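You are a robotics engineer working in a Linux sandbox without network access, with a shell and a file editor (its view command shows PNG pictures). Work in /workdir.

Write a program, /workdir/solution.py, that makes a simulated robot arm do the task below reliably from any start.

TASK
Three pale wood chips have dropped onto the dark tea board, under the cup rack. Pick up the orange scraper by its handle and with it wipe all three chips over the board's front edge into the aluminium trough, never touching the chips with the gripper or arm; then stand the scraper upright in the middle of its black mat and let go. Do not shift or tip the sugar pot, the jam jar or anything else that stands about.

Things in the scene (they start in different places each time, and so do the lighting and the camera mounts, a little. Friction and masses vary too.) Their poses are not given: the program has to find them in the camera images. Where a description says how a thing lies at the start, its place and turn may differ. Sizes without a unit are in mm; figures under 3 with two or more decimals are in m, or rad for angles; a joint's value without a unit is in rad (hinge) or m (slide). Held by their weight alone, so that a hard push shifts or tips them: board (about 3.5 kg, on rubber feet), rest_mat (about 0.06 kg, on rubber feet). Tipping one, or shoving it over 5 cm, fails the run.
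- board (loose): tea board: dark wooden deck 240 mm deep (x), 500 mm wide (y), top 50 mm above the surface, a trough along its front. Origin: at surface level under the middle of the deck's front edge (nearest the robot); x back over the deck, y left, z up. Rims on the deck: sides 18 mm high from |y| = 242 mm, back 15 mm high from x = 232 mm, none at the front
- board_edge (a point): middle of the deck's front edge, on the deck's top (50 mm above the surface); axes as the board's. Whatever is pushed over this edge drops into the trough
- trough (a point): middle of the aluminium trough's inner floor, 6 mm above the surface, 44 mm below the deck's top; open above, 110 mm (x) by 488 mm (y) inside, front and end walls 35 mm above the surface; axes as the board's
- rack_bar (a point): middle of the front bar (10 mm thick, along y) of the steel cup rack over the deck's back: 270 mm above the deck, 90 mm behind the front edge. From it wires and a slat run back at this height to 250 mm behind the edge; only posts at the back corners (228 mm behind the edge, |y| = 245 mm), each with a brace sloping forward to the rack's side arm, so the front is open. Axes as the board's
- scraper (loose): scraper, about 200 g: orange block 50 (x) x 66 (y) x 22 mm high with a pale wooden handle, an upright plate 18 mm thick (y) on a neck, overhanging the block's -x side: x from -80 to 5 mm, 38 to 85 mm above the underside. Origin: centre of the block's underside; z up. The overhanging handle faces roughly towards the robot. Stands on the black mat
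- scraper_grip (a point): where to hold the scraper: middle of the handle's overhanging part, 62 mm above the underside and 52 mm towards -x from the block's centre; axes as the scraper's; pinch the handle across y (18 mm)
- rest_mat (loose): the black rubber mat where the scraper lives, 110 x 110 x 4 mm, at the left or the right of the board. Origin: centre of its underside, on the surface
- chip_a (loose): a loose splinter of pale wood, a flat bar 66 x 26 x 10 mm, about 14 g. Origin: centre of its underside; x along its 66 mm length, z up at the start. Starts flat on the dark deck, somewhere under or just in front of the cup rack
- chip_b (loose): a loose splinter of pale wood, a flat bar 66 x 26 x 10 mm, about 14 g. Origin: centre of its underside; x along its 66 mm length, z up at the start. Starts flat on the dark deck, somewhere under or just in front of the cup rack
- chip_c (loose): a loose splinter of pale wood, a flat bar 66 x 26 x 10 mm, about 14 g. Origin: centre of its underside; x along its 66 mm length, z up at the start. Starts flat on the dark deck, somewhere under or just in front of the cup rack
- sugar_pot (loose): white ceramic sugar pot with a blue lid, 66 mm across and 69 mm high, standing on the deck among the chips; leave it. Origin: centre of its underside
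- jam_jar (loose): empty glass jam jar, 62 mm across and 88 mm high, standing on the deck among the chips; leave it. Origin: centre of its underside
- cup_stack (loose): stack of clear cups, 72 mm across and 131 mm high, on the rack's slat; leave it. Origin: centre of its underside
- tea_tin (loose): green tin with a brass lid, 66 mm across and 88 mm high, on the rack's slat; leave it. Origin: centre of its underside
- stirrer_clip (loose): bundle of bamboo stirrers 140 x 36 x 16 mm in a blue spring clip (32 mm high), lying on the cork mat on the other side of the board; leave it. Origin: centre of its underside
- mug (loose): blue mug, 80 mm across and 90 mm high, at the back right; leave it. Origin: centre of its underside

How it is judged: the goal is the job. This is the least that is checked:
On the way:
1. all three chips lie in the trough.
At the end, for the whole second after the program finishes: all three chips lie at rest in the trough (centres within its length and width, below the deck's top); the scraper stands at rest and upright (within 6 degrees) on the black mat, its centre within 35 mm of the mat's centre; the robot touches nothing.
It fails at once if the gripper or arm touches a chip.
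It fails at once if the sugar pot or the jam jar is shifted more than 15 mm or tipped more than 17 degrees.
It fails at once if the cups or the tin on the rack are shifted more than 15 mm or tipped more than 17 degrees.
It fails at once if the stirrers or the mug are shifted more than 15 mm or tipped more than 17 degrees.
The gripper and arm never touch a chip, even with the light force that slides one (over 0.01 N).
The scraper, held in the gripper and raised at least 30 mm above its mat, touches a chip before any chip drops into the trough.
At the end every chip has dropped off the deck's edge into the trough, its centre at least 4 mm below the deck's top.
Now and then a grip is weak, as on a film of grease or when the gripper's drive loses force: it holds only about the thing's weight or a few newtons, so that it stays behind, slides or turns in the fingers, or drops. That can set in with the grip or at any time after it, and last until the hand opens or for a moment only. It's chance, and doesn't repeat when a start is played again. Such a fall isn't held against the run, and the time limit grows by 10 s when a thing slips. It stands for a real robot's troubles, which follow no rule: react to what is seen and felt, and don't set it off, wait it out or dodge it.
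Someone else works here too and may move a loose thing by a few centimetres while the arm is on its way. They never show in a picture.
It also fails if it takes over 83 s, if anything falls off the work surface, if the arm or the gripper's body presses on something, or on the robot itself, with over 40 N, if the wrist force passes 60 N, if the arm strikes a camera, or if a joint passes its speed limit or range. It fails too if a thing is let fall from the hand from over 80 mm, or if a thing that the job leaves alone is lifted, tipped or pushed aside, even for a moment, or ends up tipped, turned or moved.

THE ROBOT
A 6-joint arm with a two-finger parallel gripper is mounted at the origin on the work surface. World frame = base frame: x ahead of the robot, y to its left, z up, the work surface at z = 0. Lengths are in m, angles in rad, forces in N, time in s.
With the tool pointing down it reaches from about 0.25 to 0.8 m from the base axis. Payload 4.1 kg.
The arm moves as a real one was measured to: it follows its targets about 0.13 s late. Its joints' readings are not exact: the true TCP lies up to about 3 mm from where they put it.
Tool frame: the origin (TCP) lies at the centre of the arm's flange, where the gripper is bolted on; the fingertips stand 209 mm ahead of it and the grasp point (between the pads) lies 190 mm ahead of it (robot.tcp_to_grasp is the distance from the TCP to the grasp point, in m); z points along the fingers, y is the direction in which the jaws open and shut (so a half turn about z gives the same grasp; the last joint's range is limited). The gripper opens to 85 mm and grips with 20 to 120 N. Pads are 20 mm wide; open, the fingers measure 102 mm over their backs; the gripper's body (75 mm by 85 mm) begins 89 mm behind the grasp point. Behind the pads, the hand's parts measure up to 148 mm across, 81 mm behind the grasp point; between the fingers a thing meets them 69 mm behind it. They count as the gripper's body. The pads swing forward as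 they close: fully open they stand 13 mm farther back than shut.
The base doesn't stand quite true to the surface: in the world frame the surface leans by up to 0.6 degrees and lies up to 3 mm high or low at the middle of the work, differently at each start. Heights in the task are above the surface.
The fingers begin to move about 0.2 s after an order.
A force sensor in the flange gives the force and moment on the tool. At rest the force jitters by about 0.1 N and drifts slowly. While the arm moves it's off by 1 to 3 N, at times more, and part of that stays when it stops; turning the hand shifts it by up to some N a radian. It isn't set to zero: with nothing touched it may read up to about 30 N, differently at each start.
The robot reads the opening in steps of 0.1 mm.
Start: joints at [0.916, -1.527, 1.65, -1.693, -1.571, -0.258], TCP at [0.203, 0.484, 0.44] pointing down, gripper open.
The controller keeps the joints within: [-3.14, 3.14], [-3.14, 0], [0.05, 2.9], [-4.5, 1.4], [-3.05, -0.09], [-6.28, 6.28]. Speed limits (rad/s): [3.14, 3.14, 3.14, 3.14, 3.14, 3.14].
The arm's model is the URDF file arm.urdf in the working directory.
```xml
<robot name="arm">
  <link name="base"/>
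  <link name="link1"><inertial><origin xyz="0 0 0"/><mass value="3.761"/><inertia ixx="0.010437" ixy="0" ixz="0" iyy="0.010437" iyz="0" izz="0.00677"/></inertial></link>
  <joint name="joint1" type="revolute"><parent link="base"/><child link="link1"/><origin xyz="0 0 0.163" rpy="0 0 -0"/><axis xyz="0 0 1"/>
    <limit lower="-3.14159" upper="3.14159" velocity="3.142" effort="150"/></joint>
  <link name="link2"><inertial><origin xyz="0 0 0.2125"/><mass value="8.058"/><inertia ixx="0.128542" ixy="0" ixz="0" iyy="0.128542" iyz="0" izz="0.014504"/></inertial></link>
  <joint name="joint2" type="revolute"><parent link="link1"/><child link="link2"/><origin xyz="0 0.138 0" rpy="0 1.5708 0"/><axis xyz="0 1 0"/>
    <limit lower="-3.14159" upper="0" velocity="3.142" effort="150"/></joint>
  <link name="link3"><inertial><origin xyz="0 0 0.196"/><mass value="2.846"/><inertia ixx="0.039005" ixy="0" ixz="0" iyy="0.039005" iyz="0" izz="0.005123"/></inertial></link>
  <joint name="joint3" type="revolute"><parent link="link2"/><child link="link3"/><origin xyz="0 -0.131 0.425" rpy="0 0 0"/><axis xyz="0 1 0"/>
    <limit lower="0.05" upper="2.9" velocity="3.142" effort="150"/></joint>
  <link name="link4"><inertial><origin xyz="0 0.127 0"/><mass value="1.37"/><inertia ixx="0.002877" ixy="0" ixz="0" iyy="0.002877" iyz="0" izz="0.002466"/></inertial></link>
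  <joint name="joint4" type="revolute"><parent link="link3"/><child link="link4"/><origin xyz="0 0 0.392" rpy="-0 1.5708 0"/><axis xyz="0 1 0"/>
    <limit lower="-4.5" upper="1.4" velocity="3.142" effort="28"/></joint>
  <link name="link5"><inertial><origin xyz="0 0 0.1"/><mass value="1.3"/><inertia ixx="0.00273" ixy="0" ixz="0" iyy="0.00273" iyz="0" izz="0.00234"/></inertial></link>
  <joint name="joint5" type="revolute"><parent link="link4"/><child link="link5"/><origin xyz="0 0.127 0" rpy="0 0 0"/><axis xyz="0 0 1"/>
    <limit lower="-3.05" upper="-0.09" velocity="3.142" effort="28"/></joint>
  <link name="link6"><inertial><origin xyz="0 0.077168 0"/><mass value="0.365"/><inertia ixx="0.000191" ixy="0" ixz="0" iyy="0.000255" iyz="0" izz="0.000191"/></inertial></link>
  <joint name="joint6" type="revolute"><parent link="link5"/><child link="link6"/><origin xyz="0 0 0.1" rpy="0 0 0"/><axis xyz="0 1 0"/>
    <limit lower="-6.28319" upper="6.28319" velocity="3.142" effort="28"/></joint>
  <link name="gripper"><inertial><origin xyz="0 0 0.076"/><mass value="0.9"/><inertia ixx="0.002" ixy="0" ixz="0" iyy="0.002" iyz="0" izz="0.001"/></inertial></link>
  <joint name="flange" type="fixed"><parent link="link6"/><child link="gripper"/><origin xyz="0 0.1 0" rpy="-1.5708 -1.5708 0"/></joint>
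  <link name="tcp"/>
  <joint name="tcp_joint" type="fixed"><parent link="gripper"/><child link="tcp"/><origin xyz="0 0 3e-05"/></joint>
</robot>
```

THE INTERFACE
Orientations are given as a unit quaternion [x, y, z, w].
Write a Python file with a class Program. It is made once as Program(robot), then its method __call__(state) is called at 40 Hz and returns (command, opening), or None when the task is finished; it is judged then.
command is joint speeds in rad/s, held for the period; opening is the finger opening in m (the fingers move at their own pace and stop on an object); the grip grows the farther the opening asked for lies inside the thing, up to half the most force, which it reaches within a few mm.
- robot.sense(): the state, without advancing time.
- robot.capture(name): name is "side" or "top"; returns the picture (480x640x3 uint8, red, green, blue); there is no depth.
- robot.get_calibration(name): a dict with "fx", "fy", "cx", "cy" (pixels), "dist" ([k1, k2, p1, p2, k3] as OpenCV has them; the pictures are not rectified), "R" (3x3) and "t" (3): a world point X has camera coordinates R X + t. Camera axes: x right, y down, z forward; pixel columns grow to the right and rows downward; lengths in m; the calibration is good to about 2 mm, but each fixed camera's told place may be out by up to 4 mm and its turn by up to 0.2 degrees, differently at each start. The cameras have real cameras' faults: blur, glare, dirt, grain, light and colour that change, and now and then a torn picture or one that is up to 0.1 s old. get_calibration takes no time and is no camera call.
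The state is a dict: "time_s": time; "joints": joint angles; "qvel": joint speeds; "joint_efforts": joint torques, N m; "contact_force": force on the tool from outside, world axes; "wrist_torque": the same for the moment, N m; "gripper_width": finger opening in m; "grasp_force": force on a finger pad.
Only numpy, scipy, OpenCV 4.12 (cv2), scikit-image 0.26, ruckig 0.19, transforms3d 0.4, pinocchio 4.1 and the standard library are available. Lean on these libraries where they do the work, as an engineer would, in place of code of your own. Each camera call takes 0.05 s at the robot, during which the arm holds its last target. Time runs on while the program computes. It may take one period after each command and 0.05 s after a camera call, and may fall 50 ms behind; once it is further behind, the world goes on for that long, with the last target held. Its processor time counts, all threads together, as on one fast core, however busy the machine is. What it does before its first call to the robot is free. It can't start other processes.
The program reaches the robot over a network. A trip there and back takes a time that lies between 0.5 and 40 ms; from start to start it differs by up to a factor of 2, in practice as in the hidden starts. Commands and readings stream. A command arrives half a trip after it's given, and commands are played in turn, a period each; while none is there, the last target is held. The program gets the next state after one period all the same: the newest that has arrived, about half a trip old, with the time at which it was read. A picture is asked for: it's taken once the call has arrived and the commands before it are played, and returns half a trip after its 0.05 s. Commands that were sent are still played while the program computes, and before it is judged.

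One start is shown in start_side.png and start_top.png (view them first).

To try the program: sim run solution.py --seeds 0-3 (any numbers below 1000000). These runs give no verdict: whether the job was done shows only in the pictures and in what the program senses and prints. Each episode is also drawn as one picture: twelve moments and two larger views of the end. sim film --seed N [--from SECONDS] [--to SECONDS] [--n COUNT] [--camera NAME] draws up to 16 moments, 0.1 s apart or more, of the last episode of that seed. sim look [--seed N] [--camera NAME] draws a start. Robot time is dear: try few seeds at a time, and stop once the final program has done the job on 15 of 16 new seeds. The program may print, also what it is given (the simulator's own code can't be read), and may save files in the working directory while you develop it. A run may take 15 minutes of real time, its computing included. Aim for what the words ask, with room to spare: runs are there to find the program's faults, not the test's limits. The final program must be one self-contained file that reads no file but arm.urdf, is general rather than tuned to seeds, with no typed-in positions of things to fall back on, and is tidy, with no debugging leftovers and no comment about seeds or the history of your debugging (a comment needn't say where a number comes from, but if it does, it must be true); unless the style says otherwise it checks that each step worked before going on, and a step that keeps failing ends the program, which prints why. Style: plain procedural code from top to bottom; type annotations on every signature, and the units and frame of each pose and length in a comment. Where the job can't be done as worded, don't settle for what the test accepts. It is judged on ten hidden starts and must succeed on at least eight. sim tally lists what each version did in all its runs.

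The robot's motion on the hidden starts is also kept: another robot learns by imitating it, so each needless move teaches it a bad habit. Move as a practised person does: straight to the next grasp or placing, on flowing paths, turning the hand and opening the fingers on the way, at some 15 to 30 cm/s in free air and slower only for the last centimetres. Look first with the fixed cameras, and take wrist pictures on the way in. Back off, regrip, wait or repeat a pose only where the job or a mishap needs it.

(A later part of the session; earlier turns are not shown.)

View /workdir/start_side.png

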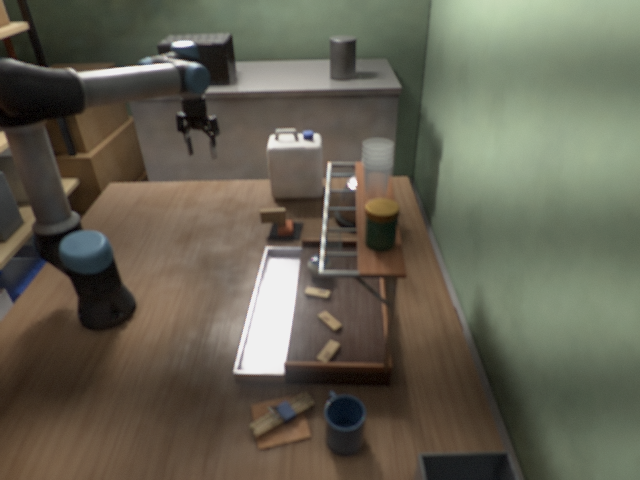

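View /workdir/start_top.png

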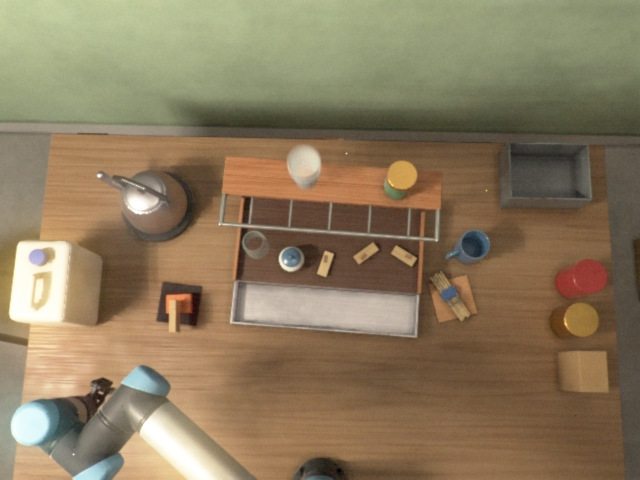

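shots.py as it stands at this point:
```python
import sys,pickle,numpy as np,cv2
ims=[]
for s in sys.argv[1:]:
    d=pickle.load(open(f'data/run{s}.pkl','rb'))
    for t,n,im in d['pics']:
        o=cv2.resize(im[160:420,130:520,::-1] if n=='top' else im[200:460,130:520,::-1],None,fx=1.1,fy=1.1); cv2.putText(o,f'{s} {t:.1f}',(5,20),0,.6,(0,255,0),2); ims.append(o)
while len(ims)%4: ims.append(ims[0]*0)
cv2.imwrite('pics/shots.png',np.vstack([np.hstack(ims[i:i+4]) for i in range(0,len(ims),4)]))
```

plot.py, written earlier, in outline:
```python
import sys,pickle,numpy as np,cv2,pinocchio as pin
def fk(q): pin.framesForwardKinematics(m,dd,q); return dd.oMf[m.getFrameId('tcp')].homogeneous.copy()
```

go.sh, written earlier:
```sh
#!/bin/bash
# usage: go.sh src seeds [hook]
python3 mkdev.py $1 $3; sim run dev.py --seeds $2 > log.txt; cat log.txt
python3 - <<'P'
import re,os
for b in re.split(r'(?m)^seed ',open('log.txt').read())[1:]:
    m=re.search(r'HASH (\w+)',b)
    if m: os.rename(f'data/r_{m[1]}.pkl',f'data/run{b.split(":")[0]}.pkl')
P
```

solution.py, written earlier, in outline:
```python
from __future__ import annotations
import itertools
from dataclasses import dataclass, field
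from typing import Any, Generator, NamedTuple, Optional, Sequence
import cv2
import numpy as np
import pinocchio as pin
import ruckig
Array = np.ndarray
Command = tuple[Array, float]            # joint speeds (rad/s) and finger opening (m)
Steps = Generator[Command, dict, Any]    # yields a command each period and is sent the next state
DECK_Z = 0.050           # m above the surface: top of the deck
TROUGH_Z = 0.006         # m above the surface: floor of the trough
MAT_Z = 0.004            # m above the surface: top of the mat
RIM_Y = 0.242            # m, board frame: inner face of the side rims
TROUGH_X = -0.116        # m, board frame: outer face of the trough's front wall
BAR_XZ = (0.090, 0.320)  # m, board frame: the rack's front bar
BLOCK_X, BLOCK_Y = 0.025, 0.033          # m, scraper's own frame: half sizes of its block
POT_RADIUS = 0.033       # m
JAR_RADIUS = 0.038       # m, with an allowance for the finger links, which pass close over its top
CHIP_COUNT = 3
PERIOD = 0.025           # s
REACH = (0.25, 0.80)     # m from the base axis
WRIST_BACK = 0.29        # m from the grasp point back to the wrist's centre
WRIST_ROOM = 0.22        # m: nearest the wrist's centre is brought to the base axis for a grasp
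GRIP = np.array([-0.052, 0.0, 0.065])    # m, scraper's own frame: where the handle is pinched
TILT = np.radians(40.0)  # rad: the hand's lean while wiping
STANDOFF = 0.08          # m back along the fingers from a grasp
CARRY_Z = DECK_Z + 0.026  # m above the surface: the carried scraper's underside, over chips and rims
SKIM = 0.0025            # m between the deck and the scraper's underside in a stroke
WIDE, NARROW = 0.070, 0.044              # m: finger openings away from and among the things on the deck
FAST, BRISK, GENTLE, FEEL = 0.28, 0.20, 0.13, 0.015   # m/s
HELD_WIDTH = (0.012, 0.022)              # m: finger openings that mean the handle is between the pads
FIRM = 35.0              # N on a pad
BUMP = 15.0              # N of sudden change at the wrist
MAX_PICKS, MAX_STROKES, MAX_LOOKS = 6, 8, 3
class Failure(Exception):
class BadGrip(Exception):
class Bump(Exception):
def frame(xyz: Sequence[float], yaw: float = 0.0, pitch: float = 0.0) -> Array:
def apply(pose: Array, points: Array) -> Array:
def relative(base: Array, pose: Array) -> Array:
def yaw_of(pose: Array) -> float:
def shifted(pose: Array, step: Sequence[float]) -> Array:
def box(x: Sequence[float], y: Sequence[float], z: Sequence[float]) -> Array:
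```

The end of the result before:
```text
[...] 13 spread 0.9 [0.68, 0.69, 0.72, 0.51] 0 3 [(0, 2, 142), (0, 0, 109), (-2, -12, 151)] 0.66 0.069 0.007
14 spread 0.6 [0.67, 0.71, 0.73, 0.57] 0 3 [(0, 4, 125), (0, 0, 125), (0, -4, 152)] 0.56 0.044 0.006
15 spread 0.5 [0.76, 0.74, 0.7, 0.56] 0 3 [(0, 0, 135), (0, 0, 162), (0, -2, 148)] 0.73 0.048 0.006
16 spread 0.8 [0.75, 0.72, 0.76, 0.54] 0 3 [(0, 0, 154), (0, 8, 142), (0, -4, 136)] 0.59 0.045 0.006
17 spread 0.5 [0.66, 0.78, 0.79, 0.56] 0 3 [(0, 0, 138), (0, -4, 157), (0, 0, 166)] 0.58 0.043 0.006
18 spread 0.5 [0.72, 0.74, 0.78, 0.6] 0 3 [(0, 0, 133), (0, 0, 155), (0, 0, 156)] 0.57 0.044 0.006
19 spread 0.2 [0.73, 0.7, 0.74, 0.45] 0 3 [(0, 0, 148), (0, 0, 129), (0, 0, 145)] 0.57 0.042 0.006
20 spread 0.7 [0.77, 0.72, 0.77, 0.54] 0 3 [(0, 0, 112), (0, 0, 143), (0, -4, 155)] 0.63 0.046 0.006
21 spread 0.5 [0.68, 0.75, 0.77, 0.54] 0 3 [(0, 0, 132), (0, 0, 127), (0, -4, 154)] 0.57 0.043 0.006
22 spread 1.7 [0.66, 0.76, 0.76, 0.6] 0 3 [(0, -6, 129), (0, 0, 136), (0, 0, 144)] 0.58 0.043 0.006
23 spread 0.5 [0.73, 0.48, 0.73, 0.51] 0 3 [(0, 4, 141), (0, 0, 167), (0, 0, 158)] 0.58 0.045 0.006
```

```bash
cd /workdir; cat > hook0.py <<'E'
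_ho=held_offset
def held_offset(view,arm,span):
    o=_ho(view,arm,span); print('  t=%.1f held'%arm.state['time_s'],None if o is None else (o[:2]*1000).round(1),'F',round(arm.state['grasp_force'])); return o
_td=touch_down
def touch_down(arm,legs,stand):
    r=yield from _td(arm,legs,stand); print('  t=%.1f touch'%arm.state['time_s'],None if r is None else round(1000*(r[2]-stand[2]),1)); return r
_tr=track
def track(view,model,known,turn):
    r=_tr(view,model,known,turn)
    if r is not known: print('  MOVED',len(model),model[-1].tint,((r.pose-known.pose)[:2,3]*1000).round())
    return r
_fs=find_scraper
def find_scraper(robot,scene):
    o=scene.scraper; v=_fs(robot,scene); print('  t=%.1f scraper'%robot.t,((scene.scraper-o)[:3,3]*1000).round(),round(np.degrees(yaw_of(scene.scraper)-yaw_of(o))),'score %.2f'%refine(v,SCRAPER,scene.scraper,0).score); return v
E
./go.sh solution.py 0-3 hook0.py; python3 plot.py 0 1; python3 shots.py 1 3
```

View /workdir/pics/plot.png

```text
seed 0: ran (25.23 s, 0.33 s of it while the program computed)
  peaks (forces smoothed over 0.04 s; joint_speed as a share of its limit): {'wrist_N': 9.29, 'joint_speed': 0.42}
  printed:
      t=4.2 scraper [ 0. -0.  0.] 0 score 0.54
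      t=5.7 held [0.  1.7] F 60
      t=7.6 held [-0.7 -2.5] F 59
      t=9.3 touch 1.4
      t=11.4 held [-0.5 -3.5] F 59
      t=13.2 touch 1.1
      t=15.8 held [-0.5 -4.2] F 60
      t=17.6 touch 1.5
      t=21.9 held [-2.5  1.5] F 61
      t=22.7 touch 3.5
      t=23.8 scraper [-3.  3. -3.] -1 score 0.56
    finished: deck clear, 3 chips made out in the trough, scraper 4 mm from the middle of its mat
    HASH 9c3950
seed 1: ran (24.67 s, 0.32 s of it while the program computed)
  peaks (forces smoothed over 0.04 s; joint_speed as a share of its limit): {'wrist_N': 7.88, 'joint_speed': 0.37}
  printed:
      t=4.2 scraper [0. 0. 0.] 0 score 0.64
      t=5.7 held [1.7 7.3] F 60
      t=7.4 held [-1.5 -3. ] F 60
      t=9.3 touch -1.8
      t=11.4 held [-0.7 -2.3] F 60
      t=13.3 touch 0.2
      t=15.6 held [-1.3 -3. ] F 60
      t=17.4 touch 0.6
      t=21.2 held [-1.7  2.5] F 60
      t=22.1 touch 3.2
      t=23.2 scraper [-2.  3. -3.] 0 score 0.65
    finished: deck clear, 3 chips made out in the trough, scraper 4 mm from the middle of its mat
    HASH 57a2c8
seed 2: ran (25.41 s, 0.33 s of it while the program computed)
  peaks (forces smoothed over 0.04 s; joint_speed as a share of its limit): {'wrist_N': 9.03, 'joint_speed': 0.32}
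  printed:
      t=4.4 scraper [0. 0. 0.] 0 score 0.53
      t=5.9 held [0.5 0.7] F 59
      t=7.9 held [ 0.  -3.7] F 58
      t=9.6 touch 2.3
      t=12.0 held [ 0.  -4.3] F 59
      t=13.7 touch 1.3
      t=16.1 held [-2.2 -4.5] F 59
      t=17.8 touch 2.0
      t=21.9 held [-1.   1.8] F 60
      t=22.8 touch 2.9
      t=23.9 scraper [-2.  4. -3.] 1 score 0.52
    finished: deck clear, 3 chips made out in the trough, scraper 4 mm from the middle of its mat
    HASH 63dba8
seed 3: ran (25.59 s, 0.32 s of it while the program computed)
  peaks (forces smoothed over 0.04 s; joint_speed as a share of its limit): {'wrist_N': 8.5, 'joint_speed': 0.31}
  printed:
      t=4.1 scraper [0. 0. 0.] 0 score 0.61
      t=5.7 held [ 0.  -2.2] F 59
      t=7.2 held [-0.7 -4.3] F 59
      t=8.9 touch 2.5
      t=11.2 held [-1.3 -4. ] F 59
      t=13.0 touch 0.9
      t=16.0 held [-0.5 -6.5] F 59
      t=17.8 touch 0.9
      t=22.1 held [-1.5  0.5] F 60
      t=23.0 touch 2.2
      t=24.1 scraper [-2.  1. -2.] -3 score 0.58
    finished: deck clear, 2 chips made out in the trough, scraper 2 mm from the middle of its mat
    HASH 450e85
seed 0 drawn, picture: /workdir/pics/film_31_0.png
seed 1 drawn, picture: /workdir/pics/film_31_1.png
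seed 2 drawn, picture: /workdir/pics/film_31_2.png
seed 3 drawn, picture: /workdir/pics/film_31_3.png
4 run
```

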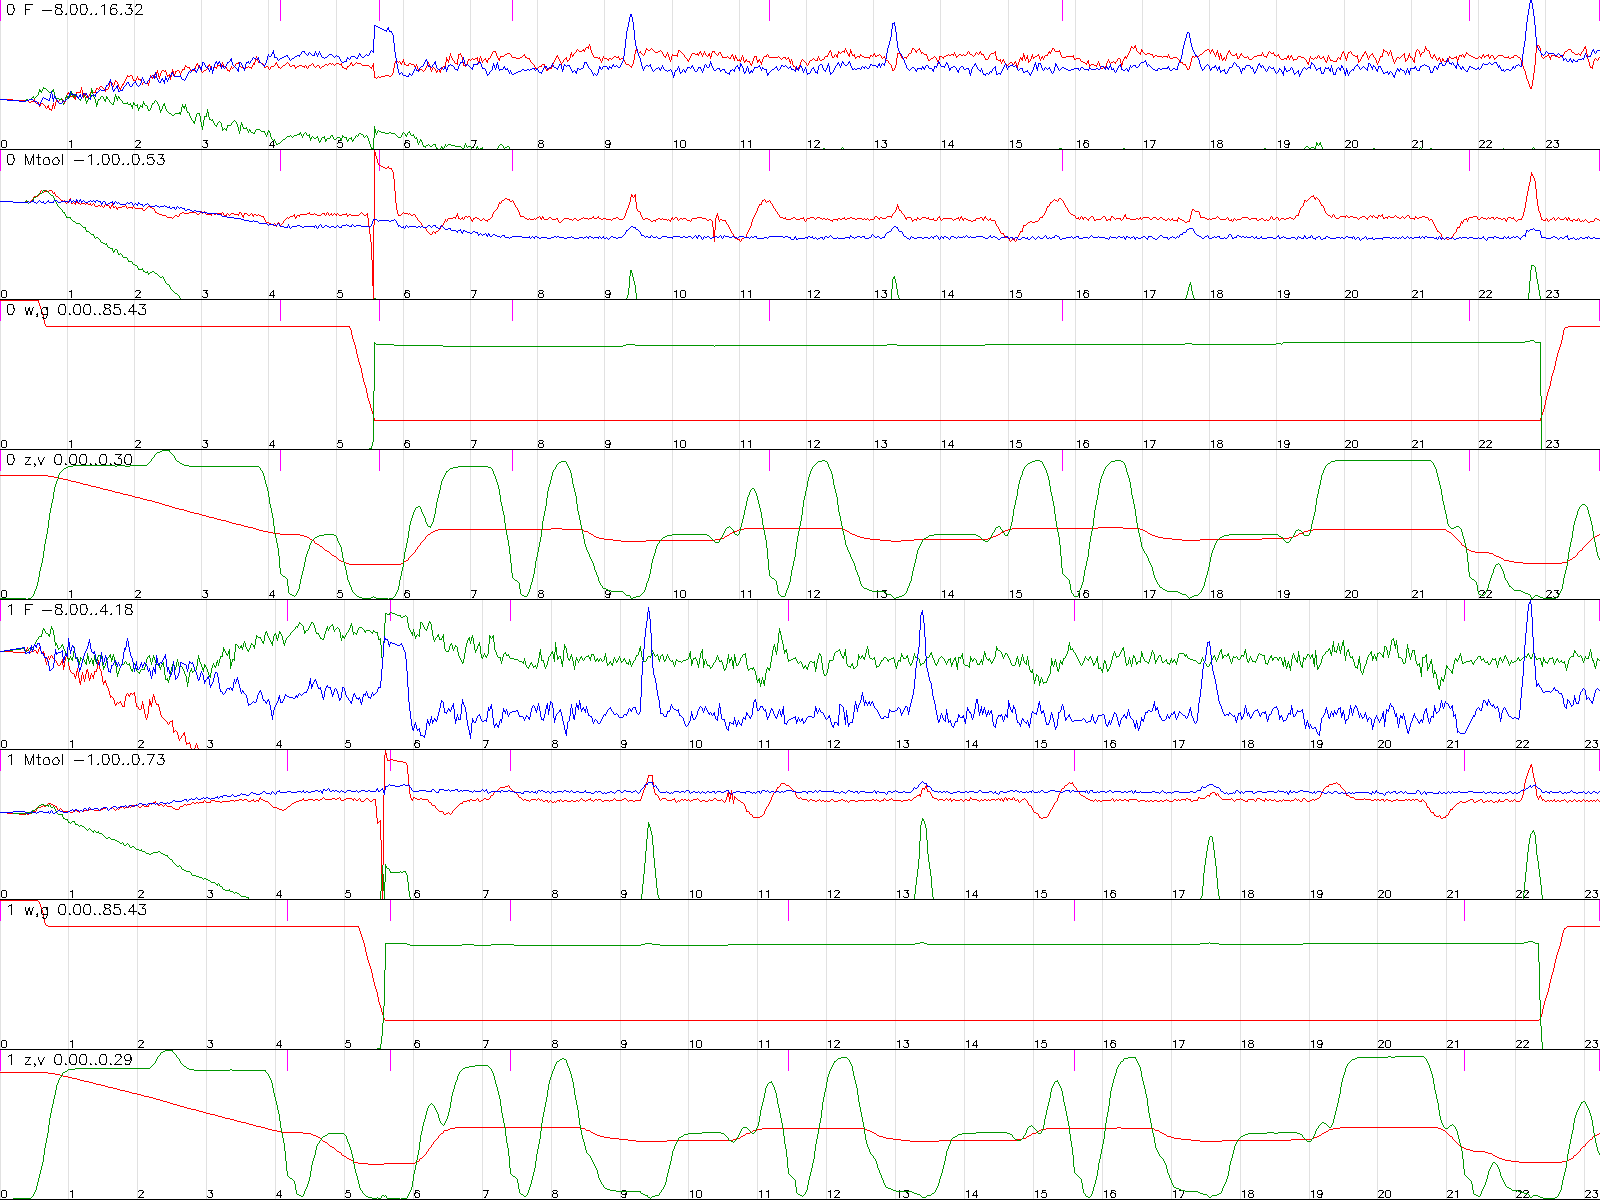

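View /workdir/pics/film_31_3.png

```bash
cd /workdir; cat > spikes.py <<'E'
from plot import *
from scipy.ndimage import median_filter
import solution as S
np.set_printoptions(precision=3,suppress=True,linewidth=200)
class R:
    def __init__(s,d): s.d=d
    def capture(s,n): return s.d['pics'][0][2]
    def get_calibration(s,n): return s.d['cal'][n]
for s in sys.argv[1:]:
    d=load(s); sc=S.survey(R(d)); P=S.apply(np.linalg.inv(sc.board.pose),d['p'])
    print(s,[(round(1000*S.relative(sc.board.pose,c)[1,3]),round(np.degrees(S.yaw_of(S.relative(sc.board.pose,c))))) for c in sc.chips])
    M=np.einsum('nji,nj->ni',d['T'][:,:3,:3],d['wrist_torque']); e=M-median_filter(M,(7,1))
    for i in np.where((np.abs(e).max(1)>.08)&(P[:,0]<.03)&(np.abs(P[:,1])<.25))[0]: print('  ',d['t'][i].round(2),'face x %.0f y %.0f z %.1f'%((P[i,0]+.027)*1000,P[i,1]*1000,(P[i,2]-.115)*1000),e[i])
E
python3 spikes.py 0 1 2 3
```

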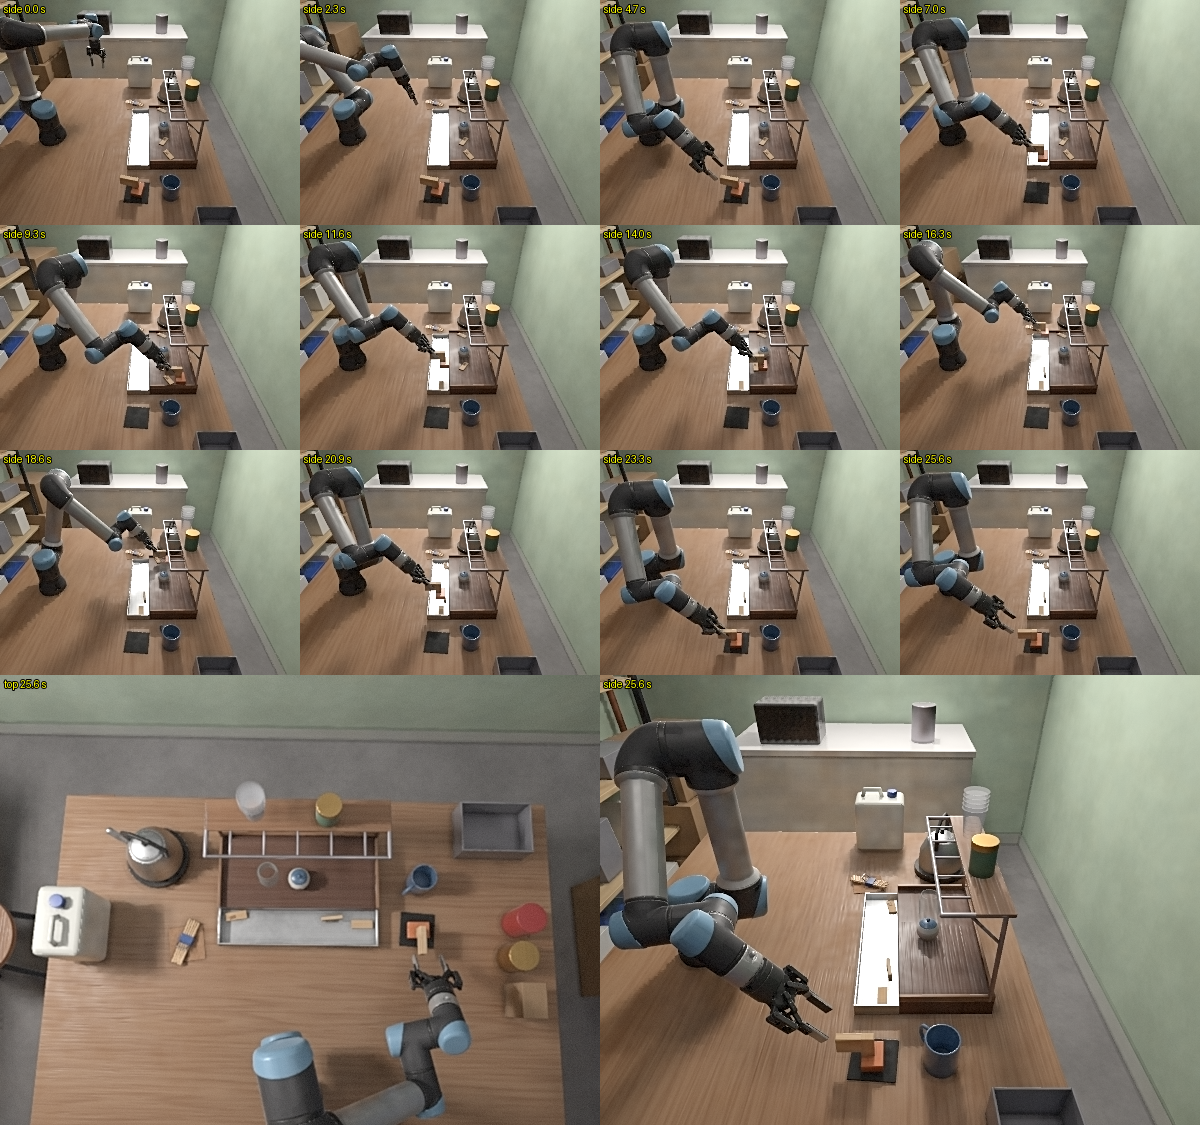

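```text
0 [(204, 26), (-90, 49), (3, 42)]
   10.62 face x -4 y -92 z 3.9 [-0.226  0.198  0.002]
   10.65 face x -7 y -92 z 4.3 [ 0.01  -0.105  0.001]
   10.68 face x -9 y -92 z 4.8 [ 0.077 -0.156 -0.002]
   10.7 face x -12 y -92 z 5.6 [-0.007 -0.163  0.008]
   14.63 face x -3 y -1 z 5.0 [-0.03   0.123 -0.   ]
   14.66 face x -6 y -1 z 5.3 [ 0.013 -0.086 -0.013]
   14.68 face x -9 y -1 z 5.9 [ 0.    -0.162 -0.015]
   14.71 face x -12 y -1 z 6.7 [-0.005 -0.12   0.   ]
   18.97 face x 15 y 193 z 6.0 [-0.005  0.243 -0.004]
   19.07 face x 3 y 193 z 6.1 [-0.002  0.231 -0.003]
   19.09 face x -1 y 193 z 6.2 [ 0.006 -0.164  0.009]
1 [(-196, 45), (1, 52), (-97, -13)]
   10.57 face x -2 y -201 z 0.5 [ 0.097 -0.15   0.022]
   10.62 face x -8 y -201 z 1.0 [ 0.085 -0.09  -0.027]
   18.98 face x -8 y -7 z 1.9 [-0.021 -0.135  0.01 ]
   19.02 face x -13 y -7 z 3.1 [ 0.    -0.152 -0.001]
2 [(-5, -65), (202, 65), (-98, -38)]
   11.13 face x 2 y -99 z 4.4 [ 0.004 -0.165  0.007]
   11.18 face x -4 y -99 z 4.8 [ 0.05  -0.157  0.006]
   11.23 face x -10 y -99 z 5.8 [-0.001 -0.237 -0.003]
   14.81 face x 3 y -6 z 5.6 [ 0.019 -0.121 -0.008]
   19.08 face x 2 y 193 z 7.5 [ 0.004 -0.134 -0.006]
   19.13 face x -4 y 193 z 7.7 [ 0.011 -0.105  0.012]
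   19.16 face x -6 y 193 z 8.0 [-0.016  0.093  0.   ]
   19.21 face x -12 y 193 z 9.0 [-0.004 -0.087 -0.019]
   19.23 face x -14 y 193 z 9.8 [-0.011 -0.093  0.007]
3 [(198, -39), (-100, 58), (-200, -61)]
   10.38 face x 6 y -193 z 4.6 [ 0.428  0.17  -0.001]
   10.58 face x -19 y -192 z 9.1 [0.211 0.189 0.   ]
   10.6 face x -22 y -192 z 10.5 [-0.075 -0.114  0.004]
   14.37 face x 6 y -98 z 5.5 [ 0.043  0.11  -0.018]
   14.42 face x -0 y -98 z 5.6 [0.043 0.114 0.015]
   19.27 face x -1 y 197 z 6.5 [0.01  0.107 0.004]
```

```bash
cd /workdir; sim film --seed 3 --from 10.2 --to 10.7 --n 6 --camera side; sim film --seed 1 --from 14.4 --to 14.9 --n 6 --camera side; python3 - <<'E'
import cv2,numpy as np,glob
rows=[]
for f,(cx,cy) in (('pics/part_3_0.png',(.45,.66)),('pics/part_1_0.png',(.45,.6))):
    im=cv2.imread(f); print(im.shape); h,w=im.shape[0]//2,im.shape[1]//3
    t=[im[r*h:(r+1)*h,c*w:(c+1)*w] for r in range(2) for c in range(3)]
    t=[cv2.resize(x[int((cy-.12)*h):int((cy+.12)*h),int((cx-.1)*w):int((cx+.1)*w)],(480,432),interpolation=cv2.INTER_CUBIC) for x in t]
    rows+= [np.hstack(t[:3]),np.hstack(t[3:])]
cv2.imwrite('pics/o.png',np.vstack(rows))
E
```

View /workdir/pics/o.png

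```text
picture: /workdir/pics/part_1_3.png
picture: /workdir/pics/part_2_1.png
[ WARN:0@0.013] global loadsave.cpp:275 findDecoder imread_('pics/part_3_0.png'): can't open/read file: check file path/integrity
Traceback (most recent call last):
  File "<stdin>", line 4, in <module>
AttributeError: 'NoneType' object has no attribute 'shape'
```

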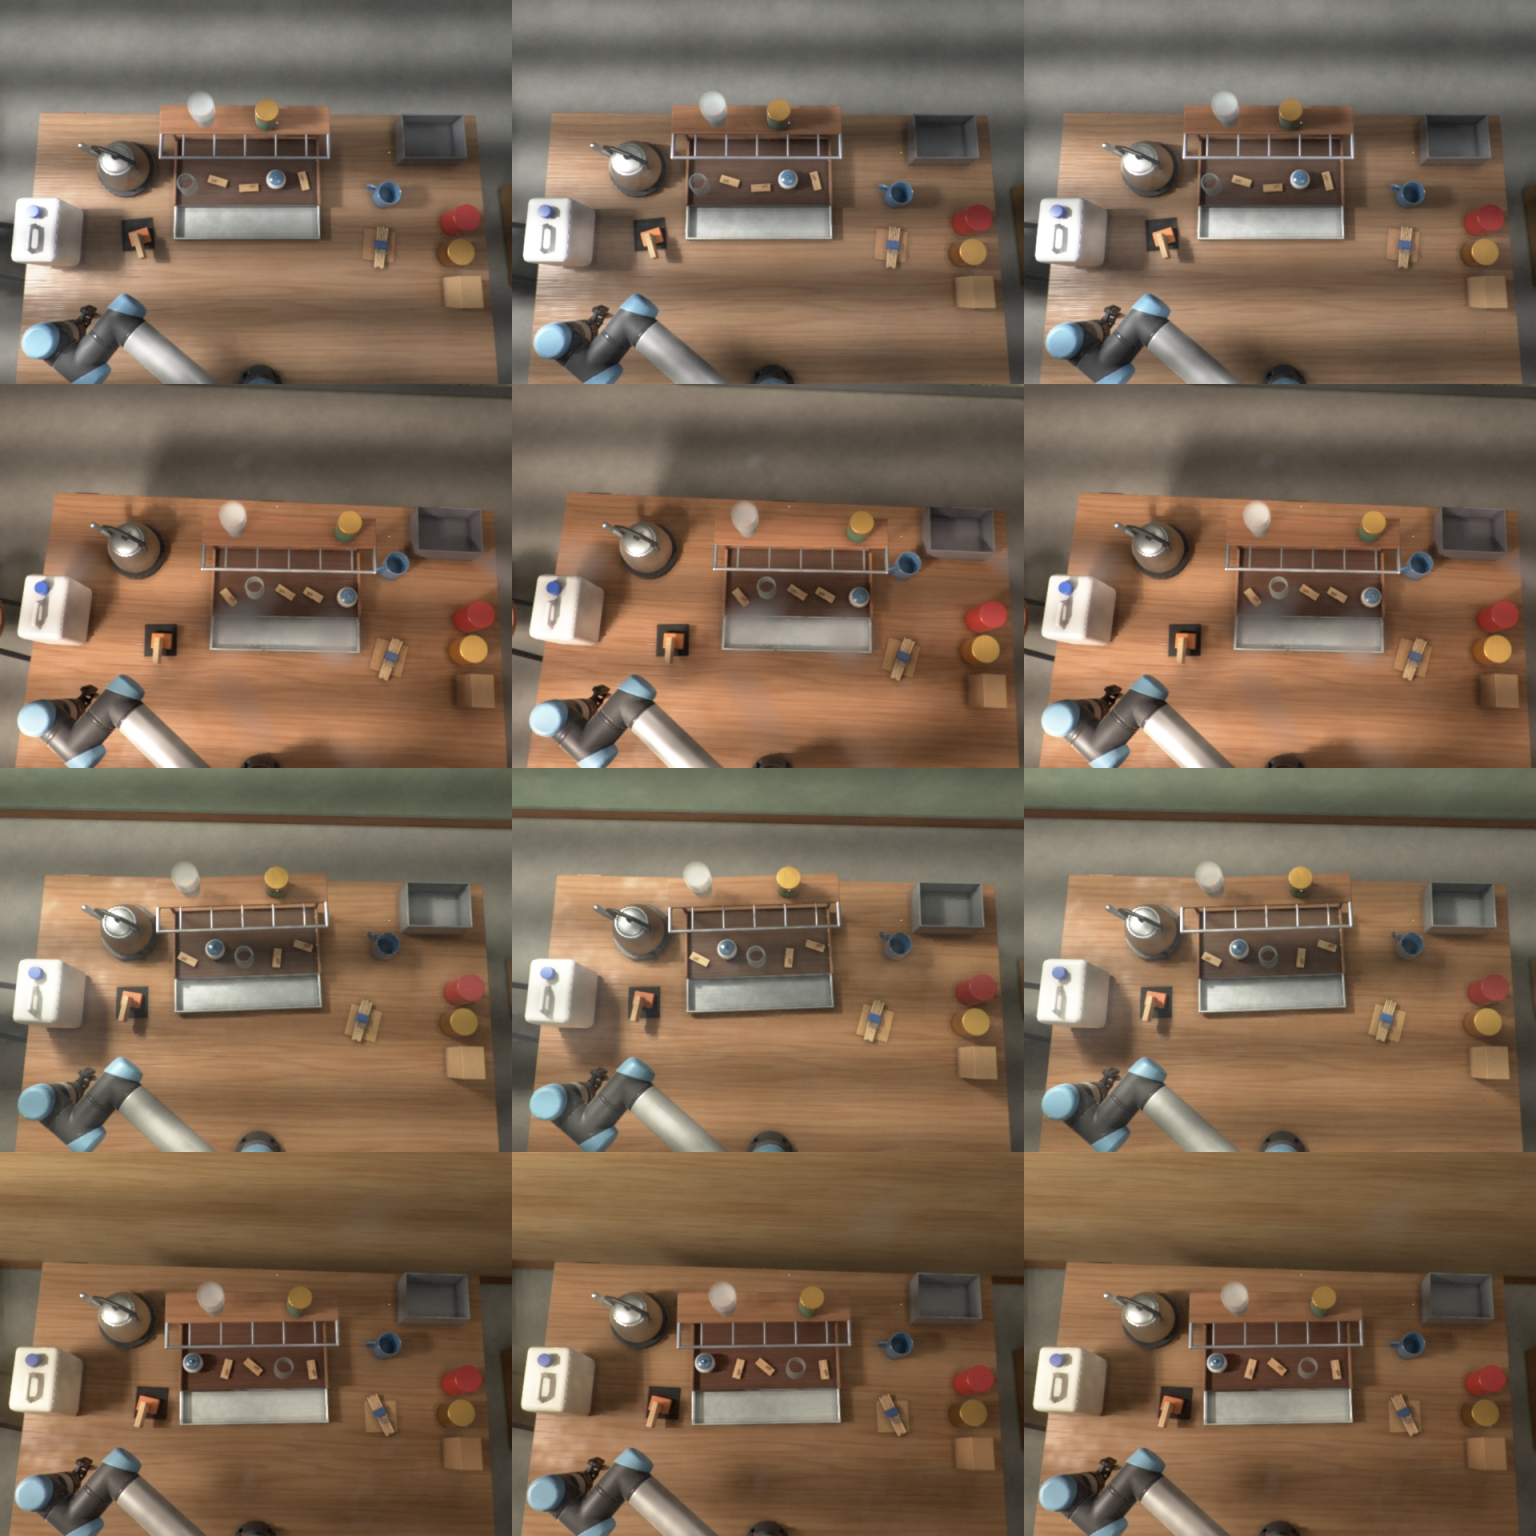

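```bash
cd /workdir; python3 - <<'E'
import cv2,numpy as np,glob
rows=[]
for f,(cx,cy) in (('pics/part_1_3.png',(.46,.66)),('pics/part_2_1.png',(.45,.6))):
    im=cv2.imread(f); print(im.shape); h,w=im.shape[0]//2,im.shape[1]//3
    t=[im[r*h:(r+1)*h,c*w:(c+1)*w] for r in range(2) for c in range(3)]
    t=[cv2.resize(x[int((cy-.12)*h):int((cy+.12)*h),int((cx-.1)*w):int((cx+.1)*w)],(480,432),interpolation=cv2.INTER_CUBIC) for x in t]
    rows+= [np.hstack(t[:3]),np.hstack(t[3:])]
cv2.imwrite('pics/o.png',np.vstack(rows))
E
```

View /workdir/pics/o.png

```text
(600, 1200, 3)
(600, 1200, 3)
```

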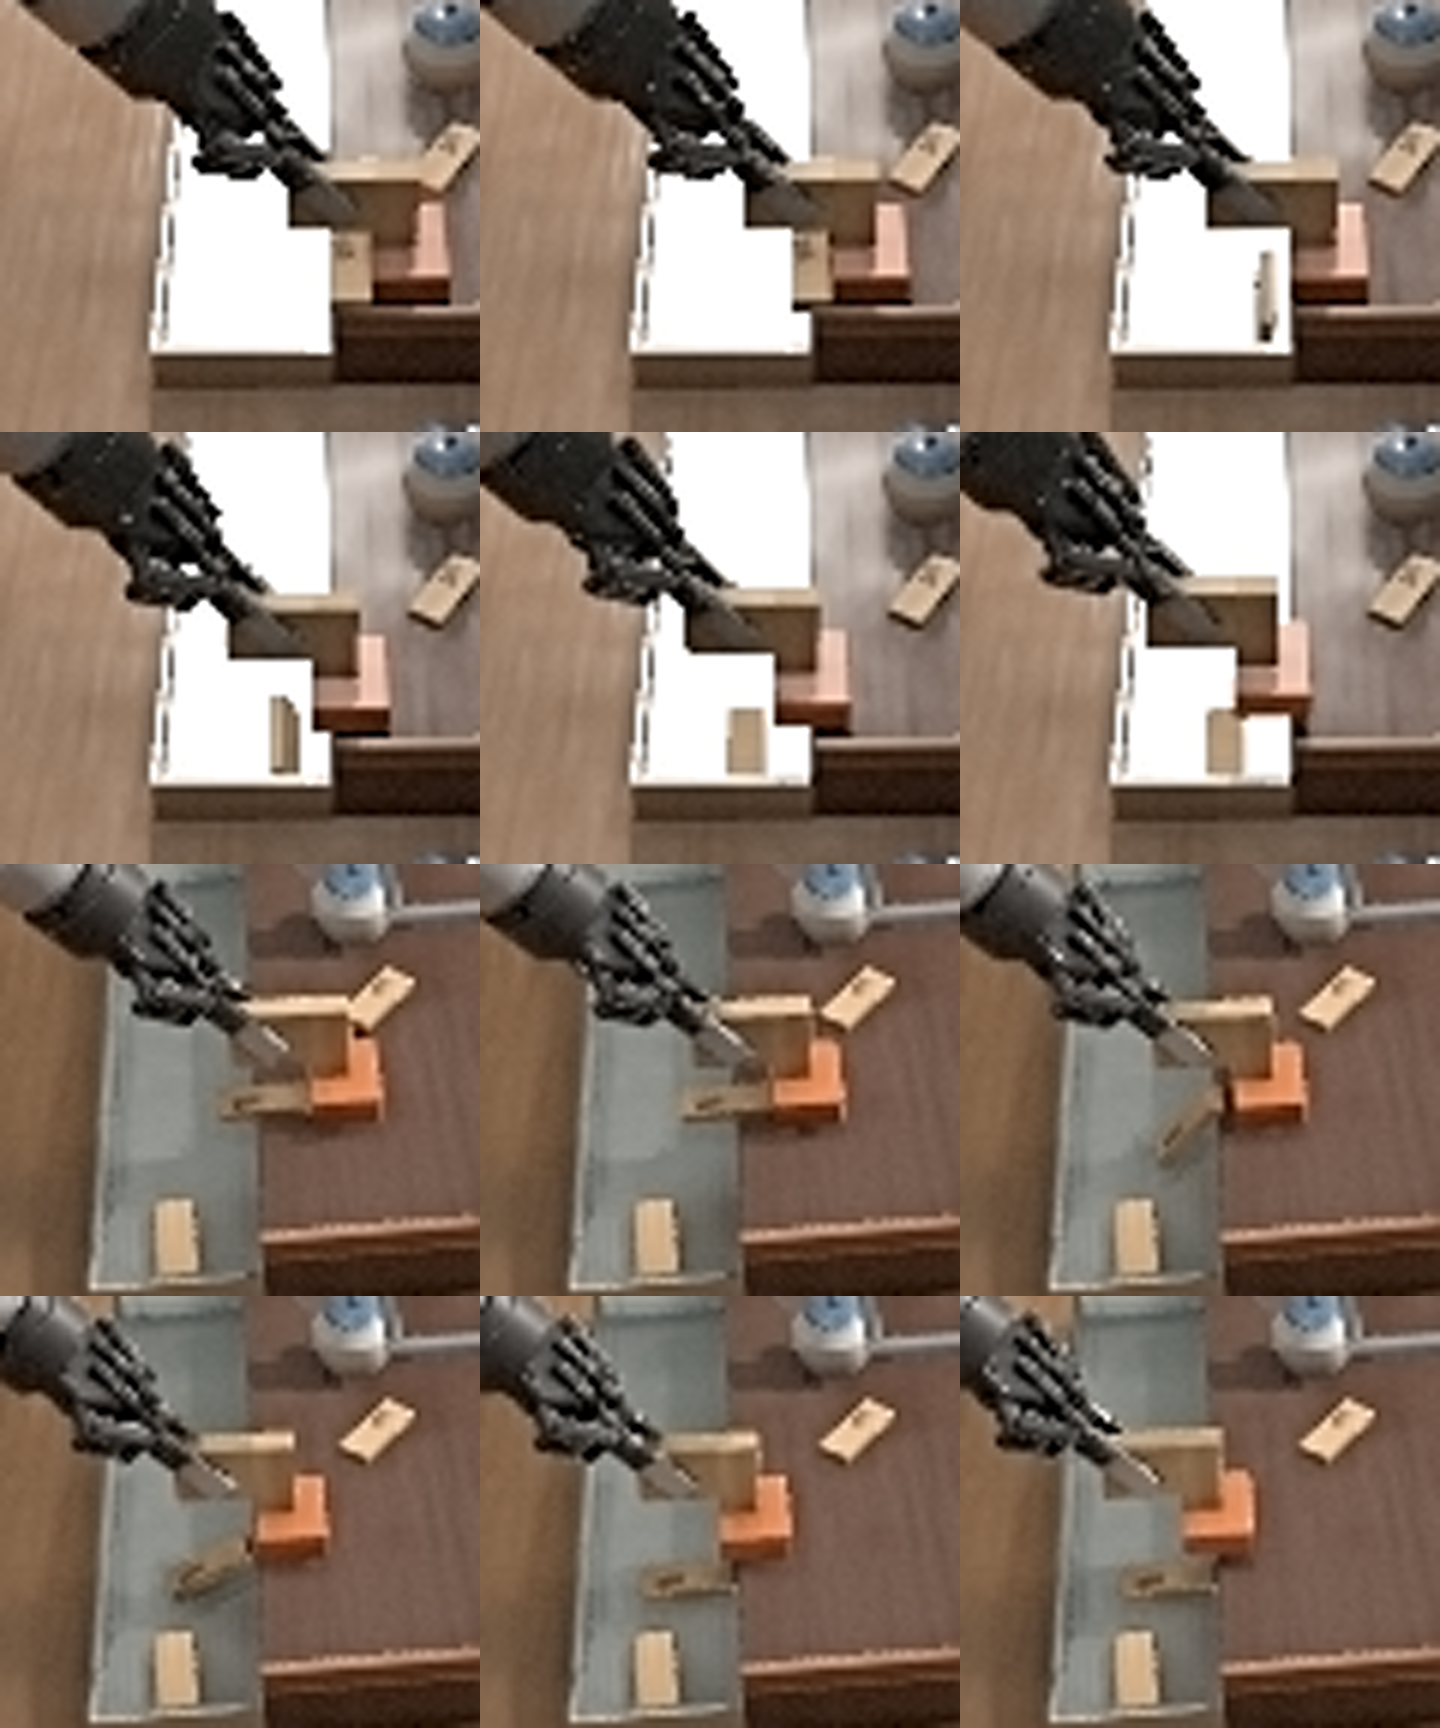

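```bash
cd /workdir; ./go.sh solution.py 4-13 hook0.py | grep -v HASH
```

```text
seed 4: ran (23.97 s, 0.25 s of it while the program computed)
  peaks (forces smoothed over 0.04 s; joint_speed as a share of its limit): {'wrist_N': 7.17, 'joint_speed': 0.35}
  printed:
      t=4.1 scraper [ 0. -0.  0.] 0 score 0.55
      t=5.5 held [0.7 0. ] F 60
      t=7.2 held [ 0.  -4.7] F 59
      t=9.2 touch -2.0
      t=11.6 held [ 0.  -5.5] F 60
      t=13.3 touch 0.8
      t=15.5 held [ 0.  -5.3] F 60
      t=17.2 touch 0.8
      t=20.6 held [-3.  -0.7] F 60
      t=21.5 touch 3.5
      t=22.6 scraper [-2.  1. -3.] -2 score 0.57
    finished: deck clear, 3 chips made out in the trough, scraper 2 mm from the middle of its mat
seed 5: ran (23.07 s, 0.32 s of it while the program computed)
  peaks (forces smoothed over 0.04 s; joint_speed as a share of its limit): {'wrist_N': 6.82, 'joint_speed': 0.37}
  printed:
      t=2.3 scraper [-1.  0.  0.] -1 score 0.60
      t=3.8 held [-0.5  0.5] F 60
      t=5.7 held [-3.5  4.2] F 60
      t=7.7 touch -1.6
      t=9.8 held [-3.  3.] F 60
      t=11.5 touch 0.6
      t=13.8 held [-4.5  6.7] F 60
      t=15.6 touch -0.5
      t=19.7 held [-3.  -0.5] F 60
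      t=20.5 touch 3.7
      t=21.6 scraper [-3.  0. -4.] 2 score 0.59
    finished: deck clear, 3 chips made out in the trough, scraper 3 mm from the middle of its mat
seed 6: ran (23.3 s, 0.31 s of it while the program computed)
  peaks (forces smoothed over 0.04 s; joint_speed as a share of its limit): {'wrist_N': 5.91, 'joint_speed': 0.31}
  printed:
      t=2.5 scraper [0. 0. 0.] 1 score 0.50
      t=4.0 held [ 0.  -2.5] F 61
      t=5.8 held [-2.2  3.5] F 60
      t=7.5 touch -0.3
      t=10.2 held [-1.3  5.5] F 61
      t=12.0 touch 0.8
      t=14.1 held [-2.3  5.2] F 61
      t=15.8 touch 0.9
      t=19.9 held [-2.5 -0.7] F 61
      t=20.7 touch 3.9
      t=21.8 scraper [-5.  0. -4.] 1 score 0.52
    finished: deck clear, 3 chips made out in the trough, scraper 5 mm from the middle of its mat
seed 7: ran (24.44 s, 0.37 s of it while the program computed)
  peaks (forces smoothed over 0.04 s; joint_speed as a share of its limit): {'wrist_N': 7.49, 'joint_speed': 0.34}
  printed:
      t=4.5 scraper [0. 0. 0.] 0 score 0.58
      t=5.9 held [0.5 0. ] F 59
      t=7.8 held [-1.5 -4.2] F 59
      t=9.4 touch 2.9
      t=11.5 held [-2.3 -5.3] F 59
      t=13.2 touch 1.7
      t=15.8 held [-3.7 -6. ] F 59
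      t=17.3 touch 2.5
      t=21.1 held [-3.   0.5] F 60
      t=21.9 touch 3.3
      t=23.0 scraper [-2.  0. -3.] 0 score 0.57
    finished: deck clear, 2 chips made out in the trough, scraper 2 mm from the middle of its mat
seed 8: ran (22.79 s, 0.23 s of it while the program computed)
  peaks (forces smoothed over 0.04 s; joint_speed as a share of its limit): {'wrist_N': 5.6, 'joint_speed': 0.4}
  printed:
      t=2.3 scraper [0. 0. 0.] 0 score 0.53
      t=3.8 held [ 0.  -0.7] F 60
      t=5.7 held [-3.   2.5] F 60
      t=7.4 touch 0.6
      t=9.6 held [-4.5  2.3] F 60
      t=11.3 touch 1.1
      t=13.8 held [-5.3  4.5] F 60
      t=15.5 touch 1.4
      t=19.5 held [-3.  -2.3] F 61
      t=20.3 touch 3.3
      t=21.4 scraper [-3. -1. -3.] -2 score 0.54
    finished: deck clear, 3 chips made out in the trough, scraper 3 mm from the middle of its mat
seed 9: ran (23.97 s, 0.23 s of it while the program computed)
  peaks (forces smoothed over 0.04 s; joint_speed as a share of its limit): {'wrist_N': 7.45, 'joint_speed': 0.3}
  printed:
      t=2.2 scraper [1. 0. 0.] 0 score 0.47
      t=3.7 held [-1.3  3. ] F 60
      t=5.5 held [-2.3  0.7] F 59
      t=7.4 touch -0.2
      t=10.1 held [-4.3  1.7] F 60
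      t=11.8 touch 1.8
      t=14.2 held [-6.   1.5] F 60
      t=16.0 touch 1.0
      t=20.4 held [-1.5 -3.5] F 60
      t=21.4 touch 2.1
      t=22.5 scraper [ 1. -3. -2.] -4 score 0.52
    finished: deck clear, 3 chips made out in the trough, scraper 3 mm from the middle of its mat
seed 10: ran (24.55 s, 0.3 s of it while the program computed)
  peaks (forces smoothed over 0.04 s; joint_speed as a share of its limit): {'wrist_N': 8.66, 'joint_speed': 0.33}
  printed:
      t=4.1 scraper [ 0. -0.  0.] 0 score 0.62
      t=5.6 held [0. 0.] F 60
      t=7.1 held [-1.3 -3. ] F 60
      t=9.2 touch -1.7
      t=11.5 held [ 0.  -3.5] F 60
      t=13.2 touch 1.7
      t=15.7 held [ 0.  -5.3] F 60
      t=17.4 touch 1.7
      t=21.1 held [-3.   2.3] F 60
      t=22.0 touch 4.1
      t=23.1 scraper [-2.  2. -4.] -3 score 0.59
    finished: deck clear, 3 chips made out in the trough, scraper 3 mm from the middle of its mat
seed 11: ran (26.22 s, 0.3 s of it while the program computed)
  peaks (forces smoothed over 0.04 s; joint_speed as a share of its limit): {'wrist_N': 5.39, 'joint_speed': 0.33}
  printed:
      t=2.2 scraper [1. 0. 0.] 0 score 0.48
      t=3.7 held [ 0.  -0.7] F 60
    the grip is weak: taking the scraper again
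      t=4.9 scraper [ 1.  0. -0.] 2 score 0.47
      t=5.4 scraper [0. 0. 0.] 0 score 0.48
      t=6.9 held [-0.5 -1.3] F 60
      t=8.8 held [-1.7  2.3] F 59
      t=10.6 touch 2.6
      t=12.9 held [-3.   3.7] F 59
      t=14.6 touch 1.5
      t=17.0 held [-3.7  6. ] F 60
      t=18.6 touch 2.2
      t=22.8 held [-2.2 -0.7] F 60
      t=23.6 touch 3.8
      t=24.8 scraper [-4. -0. -4.] 1 score 0.47
    finished: deck clear, 3 chips made out in the trough, scraper 4 mm from the middle of its mat
seed 12: ran (27.28 s, 0.28 s of it while the program computed)
  peaks (forces smoothed over 0.04 s; joint_speed as a share of its limit): {'wrist_N': 7.1, 'joint_speed': 0.31}
  printed:
      t=4.2 scraper [ 0. -0.  0.] 0 score 0.47
      t=5.7 held [-1.3  3.5] F 60
    the grip is weak: taking the scraper again
      t=6.9 scraper [ 1. -1. -1.] -1 score 0.47
      t=8.4 held [-0.7  0.5] F 60
      t=10.1 held [-1.2 -4.8] F 60
      t=12.0 touch 0.1
      t=14.4 held [-1.2 -5.3] F 60
      t=16.2 touch 0.3
      t=18.5 held [-1.3 -5.3] F 60
      t=20.3 touch 0.1
      t=23.8 held [-3.5  0.5] F 61
      t=24.7 touch 2.7
      t=25.8 scraper [-1. -3. -3.] -2 score 0.47
    finished: deck clear, 3 chips made out in the trough, scraper 3 mm from the middle of its mat
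seed 13: ran (24.32 s, 0.25 s of it while the program computed)
  peaks (forces smoothed over 0.04 s; joint_speed as a share of its limit): {'wrist_N': 7.88, 'joint_speed': 0.32}
  printed:
      t=4.1 scraper [0. 0. 0.] 0 score 0.54
      t=5.6 held [-0.5  0.5] F 59
      t=7.5 held [ 0.  -3.5] F 59
      t=9.4 touch -0.8
      t=11.7 held [ 0. -3.] F 59
      t=13.3 touch 1.1
      t=15.2 held [-1.3 -4.3] F 60
      t=17.0 touch 0.7
      t=20.9 held [-1.5  0.7] F 60
      t=21.8 touch 2.3
      t=22.9 scraper [-2.  1. -2.] 1 score 0.56
    finished: deck clear, 3 chips made out in the trough, scraper 2 mm from the middle of its mat
seed 4 drawn, picture: /workdir/pics/film_41_4.png
seed 5 drawn, picture: /workdir/pics/film_41_5.png
seed 6 drawn, picture: /workdir/pics/film_41_6.png
seed 7 drawn, picture: /workdir/pics/film_41_7.png
seed 8 drawn, picture: /workdir/pics/film_41_8.png
seed 9 drawn, picture: /workdir/pics/film_41_9.png
seed 10 drawn, picture: /workdir/pics/film_41_10.png
seed 11 drawn, picture: /workdir/pics/film_41_11.png
seed 12 drawn, picture: /workdir/pics/film_41_12.png
seed 13 drawn, picture: /workdir/pics/film_41_13.png
10 run
```

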